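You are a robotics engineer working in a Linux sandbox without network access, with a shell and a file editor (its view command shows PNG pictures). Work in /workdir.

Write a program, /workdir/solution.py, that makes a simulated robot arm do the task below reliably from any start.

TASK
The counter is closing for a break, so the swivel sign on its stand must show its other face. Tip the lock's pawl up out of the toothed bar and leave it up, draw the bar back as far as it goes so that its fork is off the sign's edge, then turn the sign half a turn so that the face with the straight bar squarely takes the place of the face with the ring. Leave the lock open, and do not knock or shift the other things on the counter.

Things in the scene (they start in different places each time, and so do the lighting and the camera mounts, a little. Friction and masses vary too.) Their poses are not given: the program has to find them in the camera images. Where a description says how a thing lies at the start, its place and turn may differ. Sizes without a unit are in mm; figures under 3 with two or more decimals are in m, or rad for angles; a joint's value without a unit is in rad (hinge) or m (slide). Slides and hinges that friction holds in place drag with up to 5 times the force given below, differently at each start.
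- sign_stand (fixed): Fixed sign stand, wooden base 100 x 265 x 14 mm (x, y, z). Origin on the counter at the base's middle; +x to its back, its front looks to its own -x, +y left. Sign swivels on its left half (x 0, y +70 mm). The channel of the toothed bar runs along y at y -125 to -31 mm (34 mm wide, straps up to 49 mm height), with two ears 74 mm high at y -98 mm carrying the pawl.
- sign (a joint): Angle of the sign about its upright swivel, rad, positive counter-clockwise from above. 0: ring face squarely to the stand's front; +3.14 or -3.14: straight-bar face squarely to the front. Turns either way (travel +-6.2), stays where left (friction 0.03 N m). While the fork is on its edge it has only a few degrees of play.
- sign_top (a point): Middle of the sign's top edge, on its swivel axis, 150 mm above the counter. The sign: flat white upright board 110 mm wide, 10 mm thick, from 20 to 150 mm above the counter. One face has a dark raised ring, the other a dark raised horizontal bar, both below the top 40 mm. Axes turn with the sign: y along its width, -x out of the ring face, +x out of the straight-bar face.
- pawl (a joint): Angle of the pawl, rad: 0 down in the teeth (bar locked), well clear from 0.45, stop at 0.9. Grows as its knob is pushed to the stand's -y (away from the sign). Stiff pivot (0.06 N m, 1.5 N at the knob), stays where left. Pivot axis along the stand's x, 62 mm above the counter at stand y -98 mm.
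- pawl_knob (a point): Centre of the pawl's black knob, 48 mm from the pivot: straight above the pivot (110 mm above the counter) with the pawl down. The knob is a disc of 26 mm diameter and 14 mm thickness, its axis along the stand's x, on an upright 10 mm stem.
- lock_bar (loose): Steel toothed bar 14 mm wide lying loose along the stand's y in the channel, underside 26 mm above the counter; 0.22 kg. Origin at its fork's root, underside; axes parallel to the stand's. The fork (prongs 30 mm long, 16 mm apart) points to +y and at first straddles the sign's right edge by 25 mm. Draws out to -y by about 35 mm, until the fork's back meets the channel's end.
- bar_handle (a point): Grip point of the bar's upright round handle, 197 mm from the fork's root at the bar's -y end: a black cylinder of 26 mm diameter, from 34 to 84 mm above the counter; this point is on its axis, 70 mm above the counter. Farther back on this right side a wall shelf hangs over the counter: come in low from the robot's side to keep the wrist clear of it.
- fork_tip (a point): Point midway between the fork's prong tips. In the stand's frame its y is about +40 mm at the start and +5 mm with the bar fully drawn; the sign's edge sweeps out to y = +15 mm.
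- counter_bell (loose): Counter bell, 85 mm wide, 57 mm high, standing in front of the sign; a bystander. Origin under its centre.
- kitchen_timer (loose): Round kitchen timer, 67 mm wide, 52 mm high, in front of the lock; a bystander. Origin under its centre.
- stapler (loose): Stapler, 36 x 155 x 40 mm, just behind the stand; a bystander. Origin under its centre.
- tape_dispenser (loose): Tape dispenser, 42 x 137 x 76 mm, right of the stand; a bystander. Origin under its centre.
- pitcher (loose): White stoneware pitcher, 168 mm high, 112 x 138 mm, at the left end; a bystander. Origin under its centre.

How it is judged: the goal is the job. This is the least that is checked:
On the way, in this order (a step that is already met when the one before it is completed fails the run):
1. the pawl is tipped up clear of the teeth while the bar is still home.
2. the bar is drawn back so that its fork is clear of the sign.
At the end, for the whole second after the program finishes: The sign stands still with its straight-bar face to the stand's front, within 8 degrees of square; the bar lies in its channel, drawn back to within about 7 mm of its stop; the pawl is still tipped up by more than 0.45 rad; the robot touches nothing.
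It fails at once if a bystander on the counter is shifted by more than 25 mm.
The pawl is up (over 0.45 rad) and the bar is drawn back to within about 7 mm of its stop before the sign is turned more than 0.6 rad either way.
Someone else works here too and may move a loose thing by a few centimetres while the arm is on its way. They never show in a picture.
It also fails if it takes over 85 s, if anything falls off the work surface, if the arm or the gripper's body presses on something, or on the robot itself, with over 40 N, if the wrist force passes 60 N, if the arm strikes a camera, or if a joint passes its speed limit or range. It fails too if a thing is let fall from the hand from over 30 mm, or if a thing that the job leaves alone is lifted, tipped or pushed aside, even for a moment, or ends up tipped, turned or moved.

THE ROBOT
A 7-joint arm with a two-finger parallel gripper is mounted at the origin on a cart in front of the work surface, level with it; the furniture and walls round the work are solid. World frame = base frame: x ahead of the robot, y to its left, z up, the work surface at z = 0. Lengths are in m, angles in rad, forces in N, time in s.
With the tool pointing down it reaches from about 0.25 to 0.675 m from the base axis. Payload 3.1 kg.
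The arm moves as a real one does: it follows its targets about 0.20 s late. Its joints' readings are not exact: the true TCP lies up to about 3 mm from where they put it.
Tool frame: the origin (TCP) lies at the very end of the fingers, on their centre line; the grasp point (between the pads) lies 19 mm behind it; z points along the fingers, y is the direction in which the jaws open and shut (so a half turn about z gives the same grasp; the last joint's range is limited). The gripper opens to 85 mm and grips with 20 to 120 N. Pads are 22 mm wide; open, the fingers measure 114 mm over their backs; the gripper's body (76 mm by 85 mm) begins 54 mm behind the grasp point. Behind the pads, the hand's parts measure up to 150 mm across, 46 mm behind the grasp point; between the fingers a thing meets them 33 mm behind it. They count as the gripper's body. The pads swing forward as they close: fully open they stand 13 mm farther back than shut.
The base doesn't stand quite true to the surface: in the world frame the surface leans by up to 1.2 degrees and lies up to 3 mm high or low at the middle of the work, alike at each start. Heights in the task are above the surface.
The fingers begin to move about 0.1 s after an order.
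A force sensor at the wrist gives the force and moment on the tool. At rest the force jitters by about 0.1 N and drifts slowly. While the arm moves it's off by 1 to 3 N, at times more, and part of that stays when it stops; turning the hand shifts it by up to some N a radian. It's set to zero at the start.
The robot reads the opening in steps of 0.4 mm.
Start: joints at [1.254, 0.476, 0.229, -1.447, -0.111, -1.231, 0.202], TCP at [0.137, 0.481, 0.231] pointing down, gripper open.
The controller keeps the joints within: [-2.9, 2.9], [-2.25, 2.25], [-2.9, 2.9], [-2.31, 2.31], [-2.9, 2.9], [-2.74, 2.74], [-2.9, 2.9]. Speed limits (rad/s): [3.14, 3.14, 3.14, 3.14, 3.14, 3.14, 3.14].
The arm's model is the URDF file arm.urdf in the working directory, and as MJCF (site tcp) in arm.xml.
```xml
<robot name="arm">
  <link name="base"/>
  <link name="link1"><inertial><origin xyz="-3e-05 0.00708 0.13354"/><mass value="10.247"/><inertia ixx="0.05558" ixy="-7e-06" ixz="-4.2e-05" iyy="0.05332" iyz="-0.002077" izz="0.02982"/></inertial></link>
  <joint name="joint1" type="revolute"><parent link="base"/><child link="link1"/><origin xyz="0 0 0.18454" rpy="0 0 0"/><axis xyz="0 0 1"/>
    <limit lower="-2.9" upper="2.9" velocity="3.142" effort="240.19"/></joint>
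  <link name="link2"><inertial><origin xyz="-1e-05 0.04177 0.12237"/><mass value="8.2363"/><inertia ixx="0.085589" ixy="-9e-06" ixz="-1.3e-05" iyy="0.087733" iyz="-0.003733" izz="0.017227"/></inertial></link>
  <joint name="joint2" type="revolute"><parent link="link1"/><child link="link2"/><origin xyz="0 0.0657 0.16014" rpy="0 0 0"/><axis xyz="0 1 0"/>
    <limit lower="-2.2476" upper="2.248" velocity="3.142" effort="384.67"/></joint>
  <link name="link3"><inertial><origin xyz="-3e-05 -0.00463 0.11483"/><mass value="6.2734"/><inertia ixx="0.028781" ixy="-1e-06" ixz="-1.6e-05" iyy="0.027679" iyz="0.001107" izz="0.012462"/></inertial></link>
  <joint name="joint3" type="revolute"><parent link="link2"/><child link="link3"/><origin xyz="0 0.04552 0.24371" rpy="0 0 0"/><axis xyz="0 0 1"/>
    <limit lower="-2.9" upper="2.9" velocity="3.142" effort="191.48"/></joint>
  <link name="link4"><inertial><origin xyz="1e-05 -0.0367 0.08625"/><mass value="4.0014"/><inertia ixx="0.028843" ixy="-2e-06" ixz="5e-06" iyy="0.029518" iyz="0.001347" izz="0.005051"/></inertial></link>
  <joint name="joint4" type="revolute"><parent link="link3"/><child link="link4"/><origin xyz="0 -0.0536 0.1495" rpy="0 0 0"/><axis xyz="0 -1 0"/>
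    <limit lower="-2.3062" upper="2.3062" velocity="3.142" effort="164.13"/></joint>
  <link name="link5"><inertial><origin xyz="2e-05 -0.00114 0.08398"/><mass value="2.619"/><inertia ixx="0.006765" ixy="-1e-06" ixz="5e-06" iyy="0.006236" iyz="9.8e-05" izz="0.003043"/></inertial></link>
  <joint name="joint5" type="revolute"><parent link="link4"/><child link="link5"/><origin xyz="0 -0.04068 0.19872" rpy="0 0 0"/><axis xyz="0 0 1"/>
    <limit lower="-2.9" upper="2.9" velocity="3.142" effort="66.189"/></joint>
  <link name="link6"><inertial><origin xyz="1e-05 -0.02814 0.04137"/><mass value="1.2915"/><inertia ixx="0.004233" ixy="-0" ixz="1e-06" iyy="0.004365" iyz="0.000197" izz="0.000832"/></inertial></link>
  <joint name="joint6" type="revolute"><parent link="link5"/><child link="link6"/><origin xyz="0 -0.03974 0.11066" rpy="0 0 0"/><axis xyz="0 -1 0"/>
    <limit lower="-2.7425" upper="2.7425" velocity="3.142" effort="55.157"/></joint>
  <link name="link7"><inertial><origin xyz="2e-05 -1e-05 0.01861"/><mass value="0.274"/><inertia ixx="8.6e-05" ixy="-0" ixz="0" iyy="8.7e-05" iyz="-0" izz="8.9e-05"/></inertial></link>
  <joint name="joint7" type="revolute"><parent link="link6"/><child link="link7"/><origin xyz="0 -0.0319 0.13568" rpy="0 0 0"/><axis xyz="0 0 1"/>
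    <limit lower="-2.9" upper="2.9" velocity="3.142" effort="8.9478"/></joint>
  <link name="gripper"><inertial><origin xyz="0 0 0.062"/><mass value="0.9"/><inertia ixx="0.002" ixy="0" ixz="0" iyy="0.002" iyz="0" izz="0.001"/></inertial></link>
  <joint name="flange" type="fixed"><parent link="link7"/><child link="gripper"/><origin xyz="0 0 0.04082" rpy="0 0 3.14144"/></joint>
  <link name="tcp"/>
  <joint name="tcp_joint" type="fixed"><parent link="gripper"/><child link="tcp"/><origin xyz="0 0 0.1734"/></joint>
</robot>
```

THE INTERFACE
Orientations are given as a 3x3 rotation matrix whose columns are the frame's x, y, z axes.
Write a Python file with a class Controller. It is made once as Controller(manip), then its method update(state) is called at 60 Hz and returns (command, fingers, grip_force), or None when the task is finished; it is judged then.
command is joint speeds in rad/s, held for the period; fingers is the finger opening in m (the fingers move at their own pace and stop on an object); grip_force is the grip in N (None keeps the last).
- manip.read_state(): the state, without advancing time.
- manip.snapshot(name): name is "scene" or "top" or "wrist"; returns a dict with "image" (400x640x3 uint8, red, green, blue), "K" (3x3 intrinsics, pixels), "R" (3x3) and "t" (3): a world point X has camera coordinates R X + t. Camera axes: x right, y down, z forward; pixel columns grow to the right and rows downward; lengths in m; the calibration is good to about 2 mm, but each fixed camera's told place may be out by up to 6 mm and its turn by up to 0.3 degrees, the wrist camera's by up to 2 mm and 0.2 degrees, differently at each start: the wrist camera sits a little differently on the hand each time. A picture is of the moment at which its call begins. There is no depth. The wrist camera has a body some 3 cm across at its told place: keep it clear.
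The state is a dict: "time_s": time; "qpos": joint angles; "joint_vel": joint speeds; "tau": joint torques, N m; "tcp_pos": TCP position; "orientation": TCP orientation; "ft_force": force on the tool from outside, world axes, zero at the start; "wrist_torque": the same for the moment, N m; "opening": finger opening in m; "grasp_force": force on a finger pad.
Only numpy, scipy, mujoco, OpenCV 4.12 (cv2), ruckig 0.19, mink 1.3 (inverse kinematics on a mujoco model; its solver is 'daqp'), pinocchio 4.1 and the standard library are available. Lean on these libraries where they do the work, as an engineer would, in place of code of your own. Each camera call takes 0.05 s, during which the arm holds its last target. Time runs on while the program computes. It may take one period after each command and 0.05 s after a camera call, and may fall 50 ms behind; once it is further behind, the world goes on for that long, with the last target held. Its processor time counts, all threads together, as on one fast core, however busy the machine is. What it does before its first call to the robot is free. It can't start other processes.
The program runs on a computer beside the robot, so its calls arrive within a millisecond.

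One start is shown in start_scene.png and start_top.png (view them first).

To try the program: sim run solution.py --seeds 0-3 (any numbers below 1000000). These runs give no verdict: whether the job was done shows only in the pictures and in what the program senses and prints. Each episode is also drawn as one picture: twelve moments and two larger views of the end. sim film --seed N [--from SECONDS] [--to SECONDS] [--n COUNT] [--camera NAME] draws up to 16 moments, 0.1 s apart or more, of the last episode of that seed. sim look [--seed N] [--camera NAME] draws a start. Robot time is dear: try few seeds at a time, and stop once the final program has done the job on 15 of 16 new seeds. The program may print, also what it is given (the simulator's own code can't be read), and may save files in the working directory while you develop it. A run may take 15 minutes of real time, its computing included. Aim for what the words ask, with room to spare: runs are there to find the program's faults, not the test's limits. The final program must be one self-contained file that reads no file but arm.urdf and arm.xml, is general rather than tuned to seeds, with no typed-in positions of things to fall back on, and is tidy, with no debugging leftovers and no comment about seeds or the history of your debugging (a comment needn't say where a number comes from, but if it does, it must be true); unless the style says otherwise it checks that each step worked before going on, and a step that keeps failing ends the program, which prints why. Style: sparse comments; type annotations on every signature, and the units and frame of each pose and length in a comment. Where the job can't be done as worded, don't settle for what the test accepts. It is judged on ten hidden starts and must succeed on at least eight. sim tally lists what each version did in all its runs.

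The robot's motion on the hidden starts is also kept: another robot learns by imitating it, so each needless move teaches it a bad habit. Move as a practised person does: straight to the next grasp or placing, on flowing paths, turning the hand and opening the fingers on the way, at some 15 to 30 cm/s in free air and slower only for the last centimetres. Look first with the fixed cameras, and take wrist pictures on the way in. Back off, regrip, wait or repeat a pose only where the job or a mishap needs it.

View /workdir/start_scene.png

View /workdir/start_top.png

```bash
cd /workdir; ls -la; cat arm.xml; sim --help; sim run --help; sim look --help; sim film --help; nproc; python -c "import matplotlib; print(1)"
```

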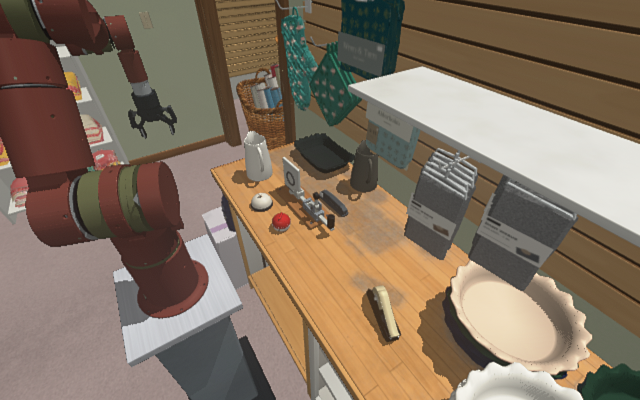

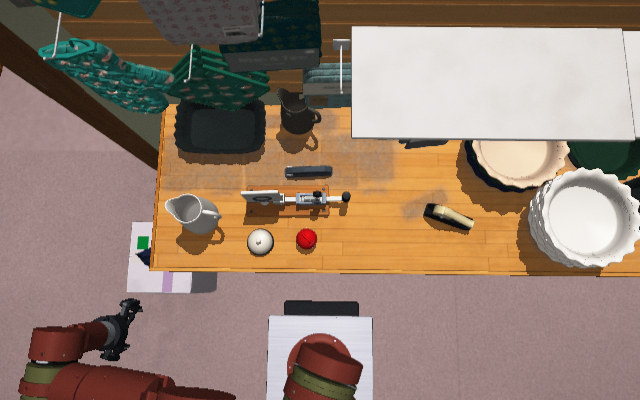

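```text
total 756
drwxr-xr-x  3 agent agent   4096 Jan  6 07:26 .
drwxr-xr-x 23 root  root    4096 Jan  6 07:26 ..
-rw-r--r--  1 agent agent   3499 Jan  1  1970 arm.urdf
-rw-r--r--  1 agent agent   2431 Jan  1  1970 arm.xml
drwxr-xr-x  2 agent agent   4096 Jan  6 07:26 pics
-rw-r--r--  1 agent agent 365332 Jan  1  1970 start_scene.png
-rw-r--r--  1 agent agent 381229 Jan  1  1970 start_top.png
<mujoco model="arm">
  <compiler angle="radian" eulerseq="XYZ"/>
  <worldbody>
    <body name="link1" pos="0 0 0.18454" euler="0 0 0">
      <joint name="joint1" axis="0 0 1" range="-2.9 2.9" armature="5.1"/>
      <inertial pos="-3e-05 0.00708 0.13354" mass="10.247" fullinertia="0.05558 0.05332 0.02982 -7e-06 -4.2e-05 -0.002077"/>
      <body name="link2" pos="0 0.0657 0.16014" euler="0 0 0">
        <joint name="joint2" axis="0 1 0" range="-2.2476 2.248" armature="8.75"/>
        <inertial pos="-1e-05 0.04177 0.12237" mass="8.2363" fullinertia="0.085589 0.087733 0.017227 -9e-06 -1.3e-05 -0.003733"/>
        <body name="link3" pos="0 0.04552 0.24371" euler="0 0 0">
          <joint name="joint3" axis="0 0 1" range="-2.9 2.9" armature="2.91"/>
          <inertial pos="-3e-05 -0.00463 0.11483" mass="6.2734" fullinertia="0.028781 0.027679 0.012462 -1e-06 -1.6e-05 0.001107"/>
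          <body name="link4" pos="0 -0.0536 0.1495" euler="0 0 0">
            <joint name="joint4" axis="0 -1 0" range="-2.3062 2.3062" armature="2.79"/>
            <inertial pos="1e-05 -0.0367 0.08625" mass="4.0014" fullinertia="0.028843 0.029518 0.005051 -2e-06 5e-06 0.001347"/>
            <body name="link5" pos="0 -0.04068 0.19872" euler="0 0 0">
              <joint name="joint5" axis="0 0 1" range="-2.9 2.9" armature="0.378"/>
              <inertial pos="2e-05 -0.00114 0.08398" mass="2.619" fullinertia="0.006765 0.006236 0.003043 -1e-06 5e-06 9.8e-05"/>
              <body name="link6" pos="0 -0.03974 0.11066" euler="0 0 0">
                <joint name="joint6" axis="0 -1 0" range="-2.7425 2.7425" armature="0.356"/>
                <inertial pos="1e-05 -0.02814 0.04137" mass="1.2915" fullinertia="0.004233 0.004365 0.000832 -0 1e-06 0.000197"/>
                <body name="link7" pos="0 -0.0319 0.13568" euler="0 0 0">
                  <joint name="joint7" axis="0 0 1" range="-2.9 2.9" armature="0.0274"/>
                  <inertial pos="2e-05 -1e-05 0.01861" mass="0.274" fullinertia="8.6e-05 8.7e-05 8.9e-05 -0 0 -0"/>
                  <body name="gripper" pos="0 0 0.04082" euler="0 0 3.14144">
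                    <inertial pos="0 0 0.062" mass="0.9" diaginertia="0.002 0.002 0.001"/>
                    <site name="tcp" pos="0 0 0.1734"/>
                  </body>
                </body>
              </body>
            </body>
          </body>
        </body>
      </body>
    </body>
  </worldbody>
</mujoco>usage: sim [-h] {run,look,film,tally} ...

positional arguments:
  {run,look,film,tally}

options:
  -h, --help            show this help message and exit
usage: sim run [-h] [--seeds SEEDS] [--film] program

positional arguments:
  program

options:
  -h, --help     show this help message and exit
  --seeds SEEDS
  --film
usage: sim look [-h] [--seed SEED] [--camera CAMERA]

options:
  -h, --help       show this help message and exit
  --seed SEED
  --camera CAMERA
usage: sim film [-h] [--seed SEED] [--from START] [--to STOP] [--n N]
                [--camera CAMERA]

options:
  -h, --help       show this help message and exit
  --seed SEED
  --from START
  --to STOP
  --n N
  --camera CAMERA
4
Traceback (most recent call last):
  File "<string>", line 1, in <module>
    import matplotlib; print(1)
    ^^^^^^^^^^^^^^^^^
ModuleNotFoundError: No module named 'matplotlib'
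```

```bash
cd /workdir; for s in 1 2 3; do sim look --seed $s; done; sim look --seed 1 --camera wrist; ls pics; sim tally
```

```text
picture: /workdir/pics/look_1.png
picture: /workdir/pics/look_2.png
picture: /workdir/pics/look_3.png
picture: /workdir/pics/look_4.png
look_1.png
look_2.png
look_3.png
look_4.png
no runs yet
```

View /workdir/pics/look_1.png

View /workdir/pics/look_2.png

View /workdir/pics/look_3.png

View /workdir/pics/look_4.png

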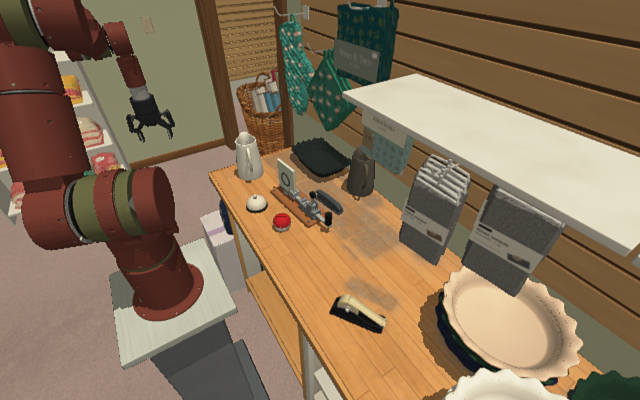

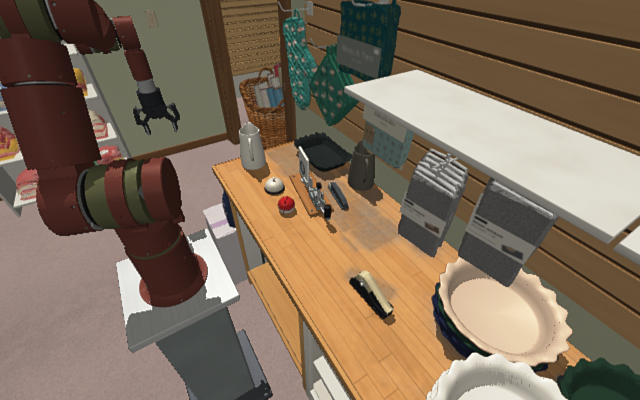

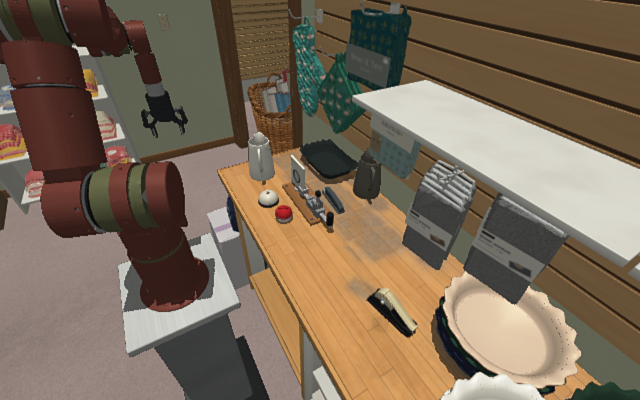

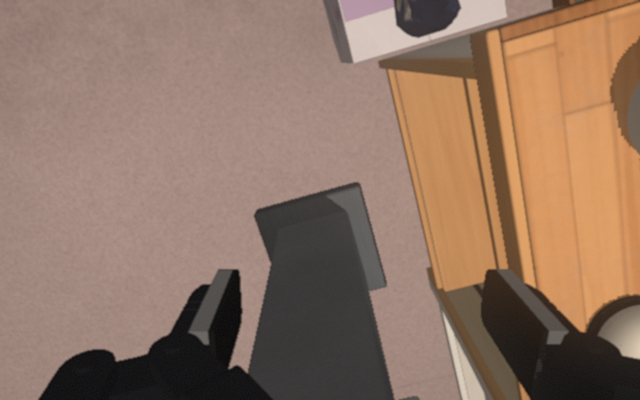

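```bash
cd /workdir; mkdir -p data; cat > snap.py <<'E'
import pickle, os, glob, numpy as np
class Controller:
    def __init__(s, m):
        s.m=m
    def update(s, st):
        d={n:s.m.snapshot(n) for n in ("scene","top","wrist")}
        d['state']=st
        k=len(glob.glob('data/snap_*.pkl'))
        pickle.dump(d,open(f'data/snap_{k}.pkl','wb'))
        if k<2:
            np.set_printoptions(precision=4,suppress=True)
            print(st)
            for n in ("scene","top","wrist"):
                c=d[n]; print(n,c['K'],c['R'],-c['R'].T@c['t'])
            c=d['wrist'];R=st['orientation'];print(R.T@c['R'].T,R.T@(-c['R'].T@c['t']-st['tcp_pos']))
        return None
E
sim run snap.py --seeds 0-11; ls data
```

```text
seed 0: ran (1.5 s, 0.05 s of it while the program computed)
  peaks (forces smoothed over 0.04 s; joint_speed as a share of its limit): {'wrist_N': 0.18, 'joint_speed': 0.0}
seed 1: ran (1.45 s)
  peaks (forces smoothed over 0.04 s; joint_speed as a share of its limit): {'wrist_N': 0.18, 'joint_speed': 0.0}
seed 2: ran (1.45 s)
  peaks (forces smoothed over 0.04 s; joint_speed as a share of its limit): {'wrist_N': 0.18, 'joint_speed': 0.0}
  printed:
    {'time_s': 0.0, 'qpos': array([ 1.2542,  0.4825,  0.2296, -1.453 , -0.1089, -1.2309,  0.2023]), 'joint_vel': array([ 0.0017,  0.0025,  0.0022, -0.0036,  0.0012,  0.0009,  0.0005]), 'tau': array([ -0.7284, -49.5862,  -2.7703,  17.0204,  -1.8644,  -0.0249,
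            -0.0037]), 'tcp_pos': array([0.1354, 0.4778, 0.2263]), 'orientation': array([[ 0.2733,  0.9619, -0.0045],
           [ 0.9619, -0.2733, -0.0116],
           [-0.0124, -0.0012, -0.9999]]), 'ft_force': array([0., 0., 0.]), 'wrist_torque': array([ 0.0017,  0.0087, -0.0047]), 'grasp_force': 0.0, 'opening': 0.0852}
    scene [[306.4982   0.     315.5511]
     [  0.     306.4982 197.6987]
     [  0.       0.       1.    ]] [[ 0.8526 -0.5226 -0.0023]
     [-0.3437 -0.5574 -0.7558]
     [ 0.3937  0.6452 -0.6548]] [ 0.082  -0.696   0.8079]
    top [[459.9133   0.     320.5126]
     [  0.     459.9133 197.7306]
     [  0.       0.       1.    ]] [[-0.029  -0.9996 -0.0046]
     [-0.9815  0.0293 -0.1893]
     [ 0.1894 -0.001  -0.9819]] [0.2478 0.0139 1.457 ]
    wrist [[414.1694   0.     316.3004]
     [  0.     414.1694 191.558 ]
     [  0.       0.       1.    ]] [[ 0.9615 -0.2747 -0.0017]
     [-0.2604 -0.9135  0.3124]
     [-0.0874 -0.3    -0.9499]] [0.1399 0.5583 0.3674]
    [[-0.0015 -0.9537 -0.3007]
     [ 1.     -0.0012 -0.001 ]
     [ 0.0006 -0.3007  0.9537]] [ 0.077  -0.0178 -0.142 ]
seed 3: ran (1.45 s)
  peaks (forces smoothed over 0.04 s; joint_speed as a share of its limit): {'wrist_N': 0.18, 'joint_speed': 0.0}
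  printed:
    {'time_s': 0.0, 'qpos': array([ 1.2542,  0.4825,  0.2296, -1.453 , -0.1089, -1.2309,  0.2023]), 'joint_vel': array([ 0.001 ,  0.0028,  0.0011, -0.0033,  0.0005, -0.0003,  0.0003]), 'tau': array([ -0.7048, -49.5763,  -2.7581,  16.9991,  -1.865 ,  -0.0113,
             0.026 ]), 'tcp_pos': array([0.1354, 0.4777, 0.2263]), 'orientation': array([[ 0.2733,  0.9619, -0.0045],
           [ 0.9619, -0.2733, -0.0116],
           [-0.0124, -0.0012, -0.9999]]), 'ft_force': array([0., 0., 0.]), 'wrist_torque': array([-0.0044, -0.0061, -0.0094]), 'grasp_force': 0.0, 'opening': 0.0852}
    scene [[306.4982   0.     315.5511]
     [  0.     306.4982 197.6987]
     [  0.       0.       1.    ]] [[ 0.869  -0.4946  0.0152]
     [-0.3103 -0.5685 -0.7619]
     [ 0.3855  0.6574 -0.6475]] [ 0.0916 -0.6843  0.812 ]
    top [[459.9133   0.     320.5126]
     [  0.     459.9133 197.7306]
     [  0.       0.       1.    ]] [[-0.0123 -0.9999 -0.0012]
     [-0.9841  0.0123 -0.1774]
     [ 0.1774 -0.001  -0.9841]] [0.263  0.0134 1.4518]
    wrist [[414.1694   0.     316.3004]
     [  0.     414.1694 191.558 ]
     [  0.       0.       1.    ]] [[ 0.9615 -0.2747 -0.0017]
     [-0.2604 -0.9135  0.3124]
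     [-0.0874 -0.3    -0.9499]] [0.1399 0.5583 0.3674]
    [[-0.0014 -0.9537 -0.3006]
     [ 1.     -0.0012 -0.001 ]
     [ 0.0006 -0.3007  0.9537]] [ 0.077  -0.0178 -0.142 ]
seed 4: ran (1.55 s, 0.1 s of it while the program computed)
  peaks (forces smoothed over 0.04 s; joint_speed as a share of its limit): {'wrist_N': 0.18, 'joint_speed': 0.0}
seed 5: ran (1.6 s, 0.15 s of it while the program computed)
  peaks (forces smoothed over 0.04 s; joint_speed as a share of its limit): {'wrist_N': 0.18, 'joint_speed': 0.0}
seed 6: ran (1.45 s)
  peaks (forces smoothed over 0.04 s; joint_speed as a share of its limit): {'wrist_N': 0.18, 'joint_speed': 0.0}
seed 7: ran (1.45 s)
  peaks (forces smoothed over 0.04 s; joint_speed as a share of its limit): {'wrist_N': 0.18, 'joint_speed': 0.0}
seed 8: ran (1.56 s, 0.11 s of it while the program computed)
  peaks (forces smoothed over 0.04 s; joint_speed as a share of its limit): {'wrist_N': 0.18, 'joint_speed': 0.0}
seed 9: ran (1.58 s, 0.13 s of it while the program computed)
  peaks (forces smoothed over 0.04 s; joint_speed as a share of its limit): {'wrist_N': 0.18, 'joint_speed': 0.0}
seed 10: ran (1.45 s)
  peaks (forces smoothed over 0.04 s; joint_speed as a share of its limit): {'wrist_N': 0.18, 'joint_speed': 0.0}
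seed 11: ran (1.45 s)
  peaks (forces smoothed over 0.04 s; joint_speed as a share of its limit): {'wrist_N': 0.18, 'joint_speed': 0.0}
12 run
snap_0.pkl
snap_1.pkl
snap_10.pkl
snap_11.pkl
snap_2.pkl
snap_3.pkl
snap_4.pkl
snap_5.pkl
snap_6.pkl
snap_7.pkl
snap_8.pkl
snap_9.pkl
```

```bash
cd /workdir; cat > v1.py <<'E'
import pickle,cv2,numpy as np
def proj(c,P):
    p=(c['K']@(c['R']@np.array(P).T+c['t']));return p[:2]/p[2]
for n,(w,h,s) in dict(top=(200,130,3),scene=(130,110,4)).items():
    ims=[]
    for k in range(12):
        c=pickle.load(open(f'data/snap_{k}.pkl','rb'))[n]
        u,v=proj(c,[0.5,0.07,0.05]).astype(int)
        ims.append(cv2.resize(c['image'][v-h//2:v+h//2,u-w//2:u+w//2,::-1],None,fx=s,fy=s,interpolation=cv2.INTER_CUBIC))
    cv2.imwrite(f'pics/{n}_all.png',np.vstack([np.hstack(ims[i:i+3]) for i in range(0,12,3)]))
E
python v1.py
```

View /workdir/pics/top_all.png

View /workdir/pics/scene_all.png

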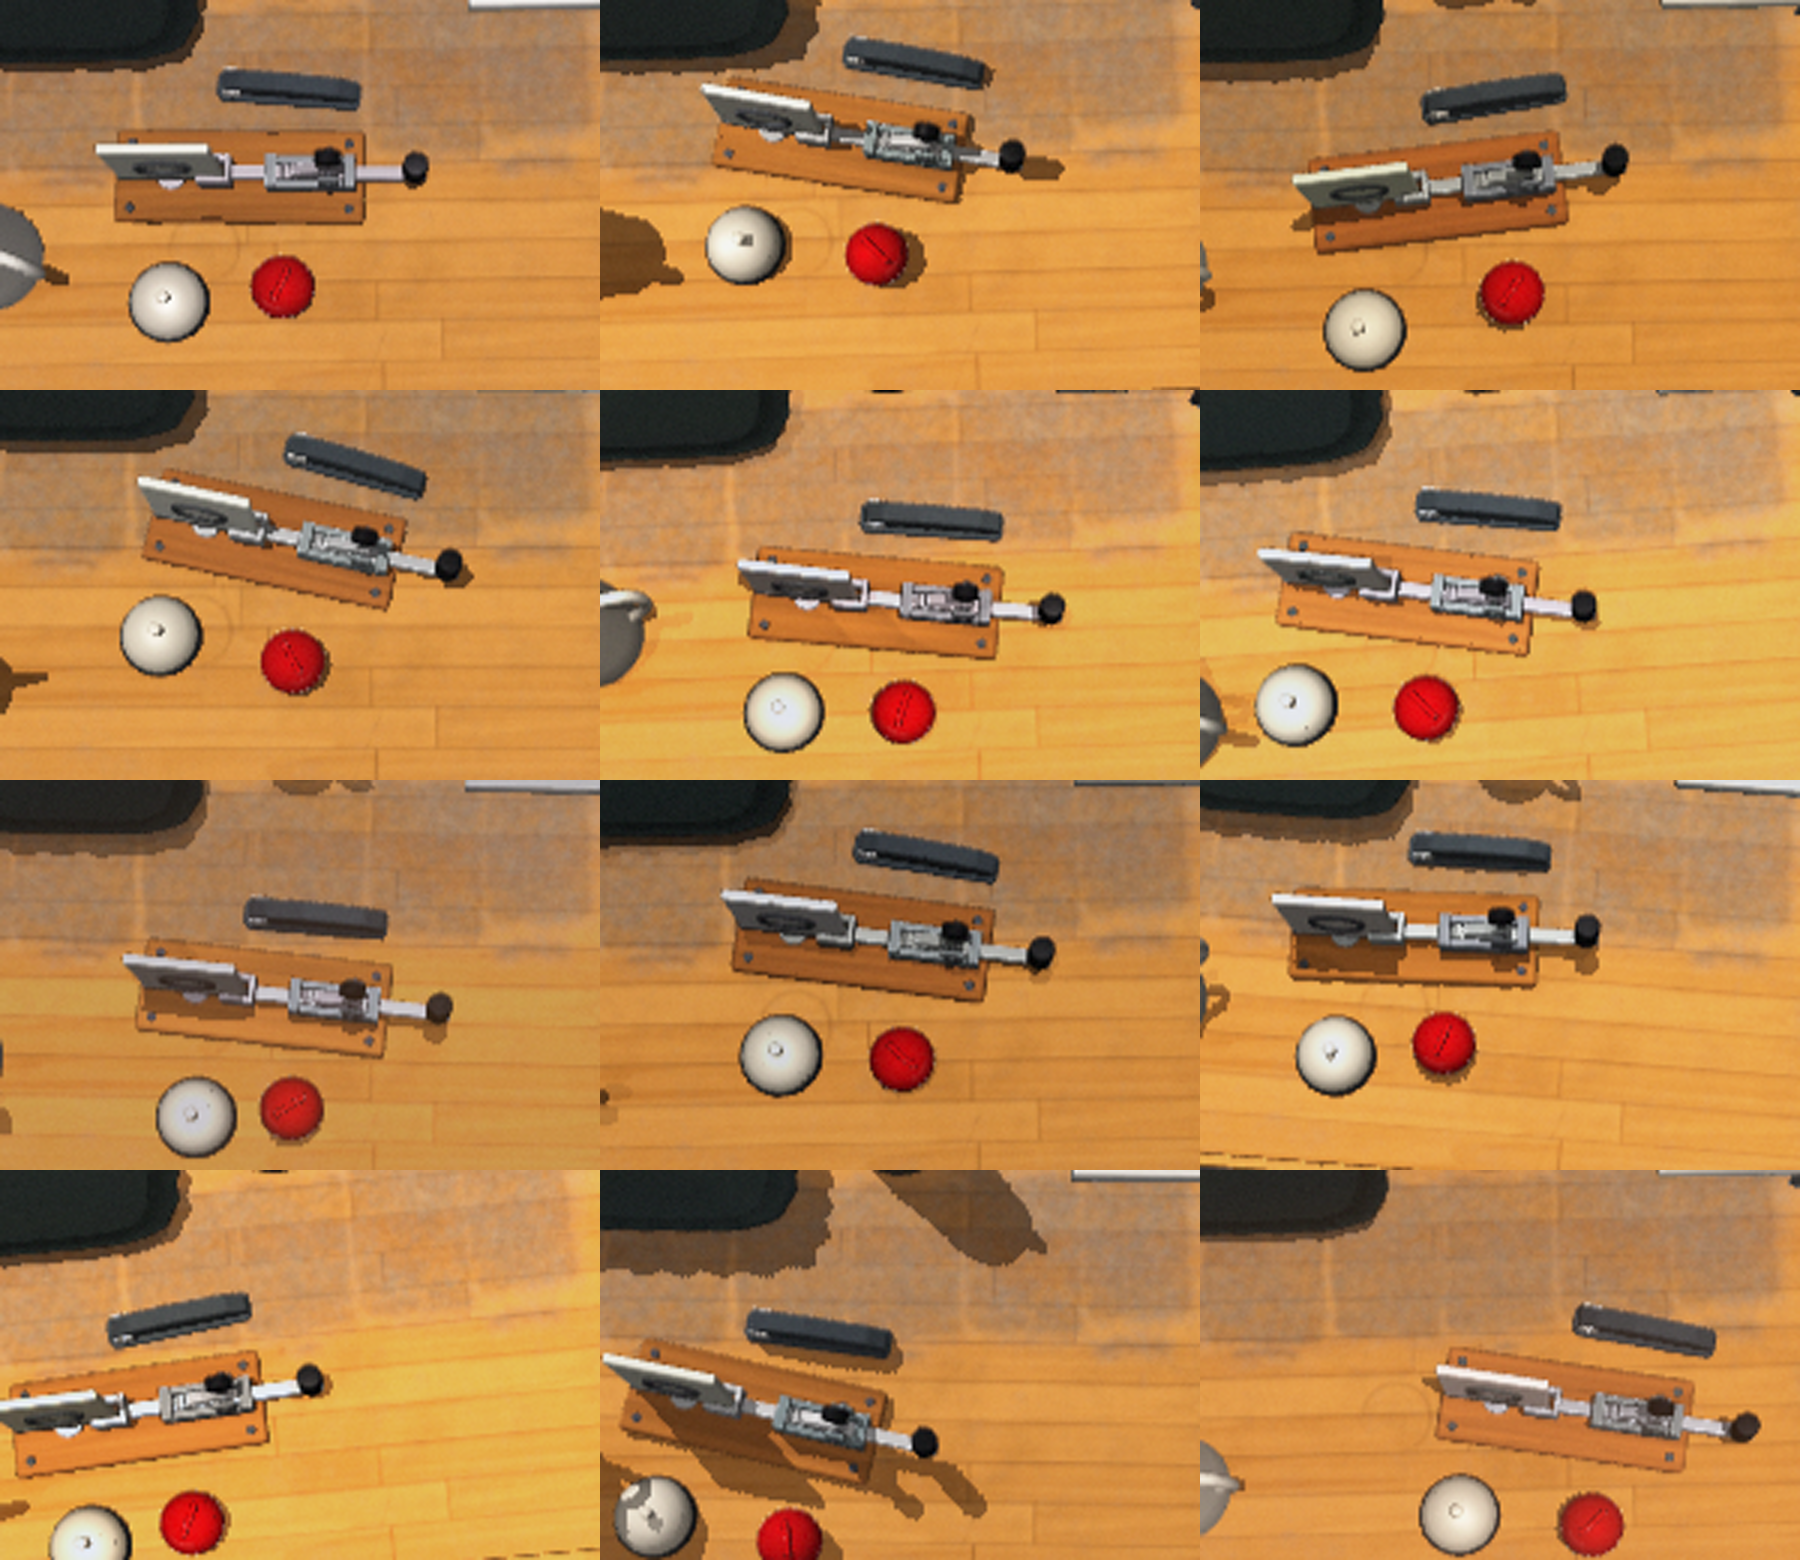

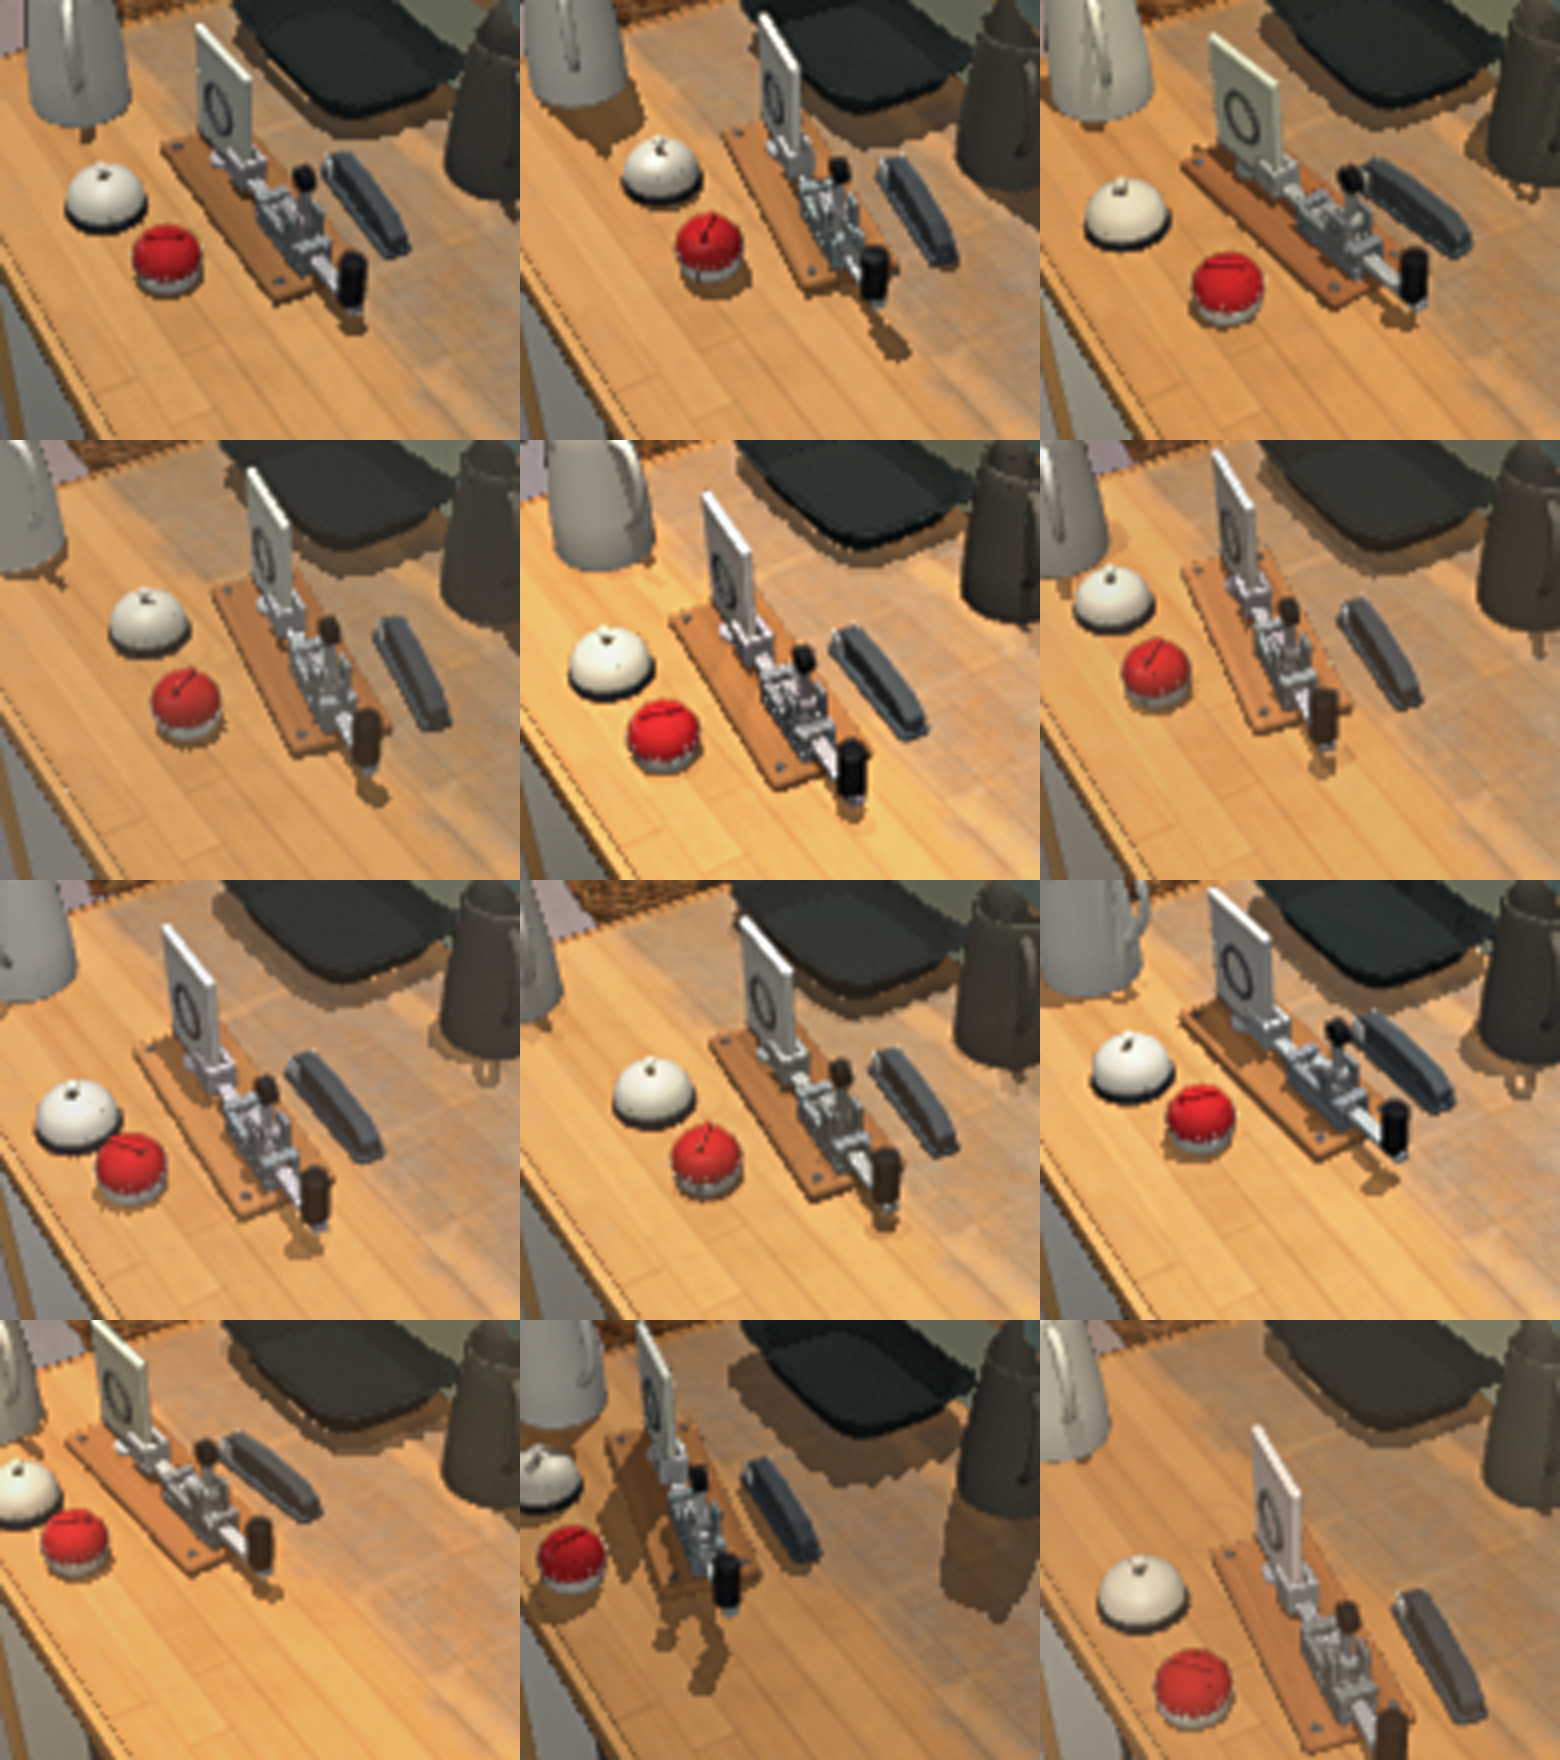

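```bash
cd /workdir; cat > v2.py <<'E'
import pickle,cv2,numpy as np
d=pickle.load(open('data/snap_0.pkl','rb'))
for n in('top','scene'): cv2.imwrite(f'pics/{n}0.png',cv2.resize(d[n]['image'][...,::-1],None,fx=2.5,fy=2.5,interpolation=cv2.INTER_CUBIC))
E
python v2.py
```

View /workdir/pics/top0.png

View /workdir/pics/scene0.png

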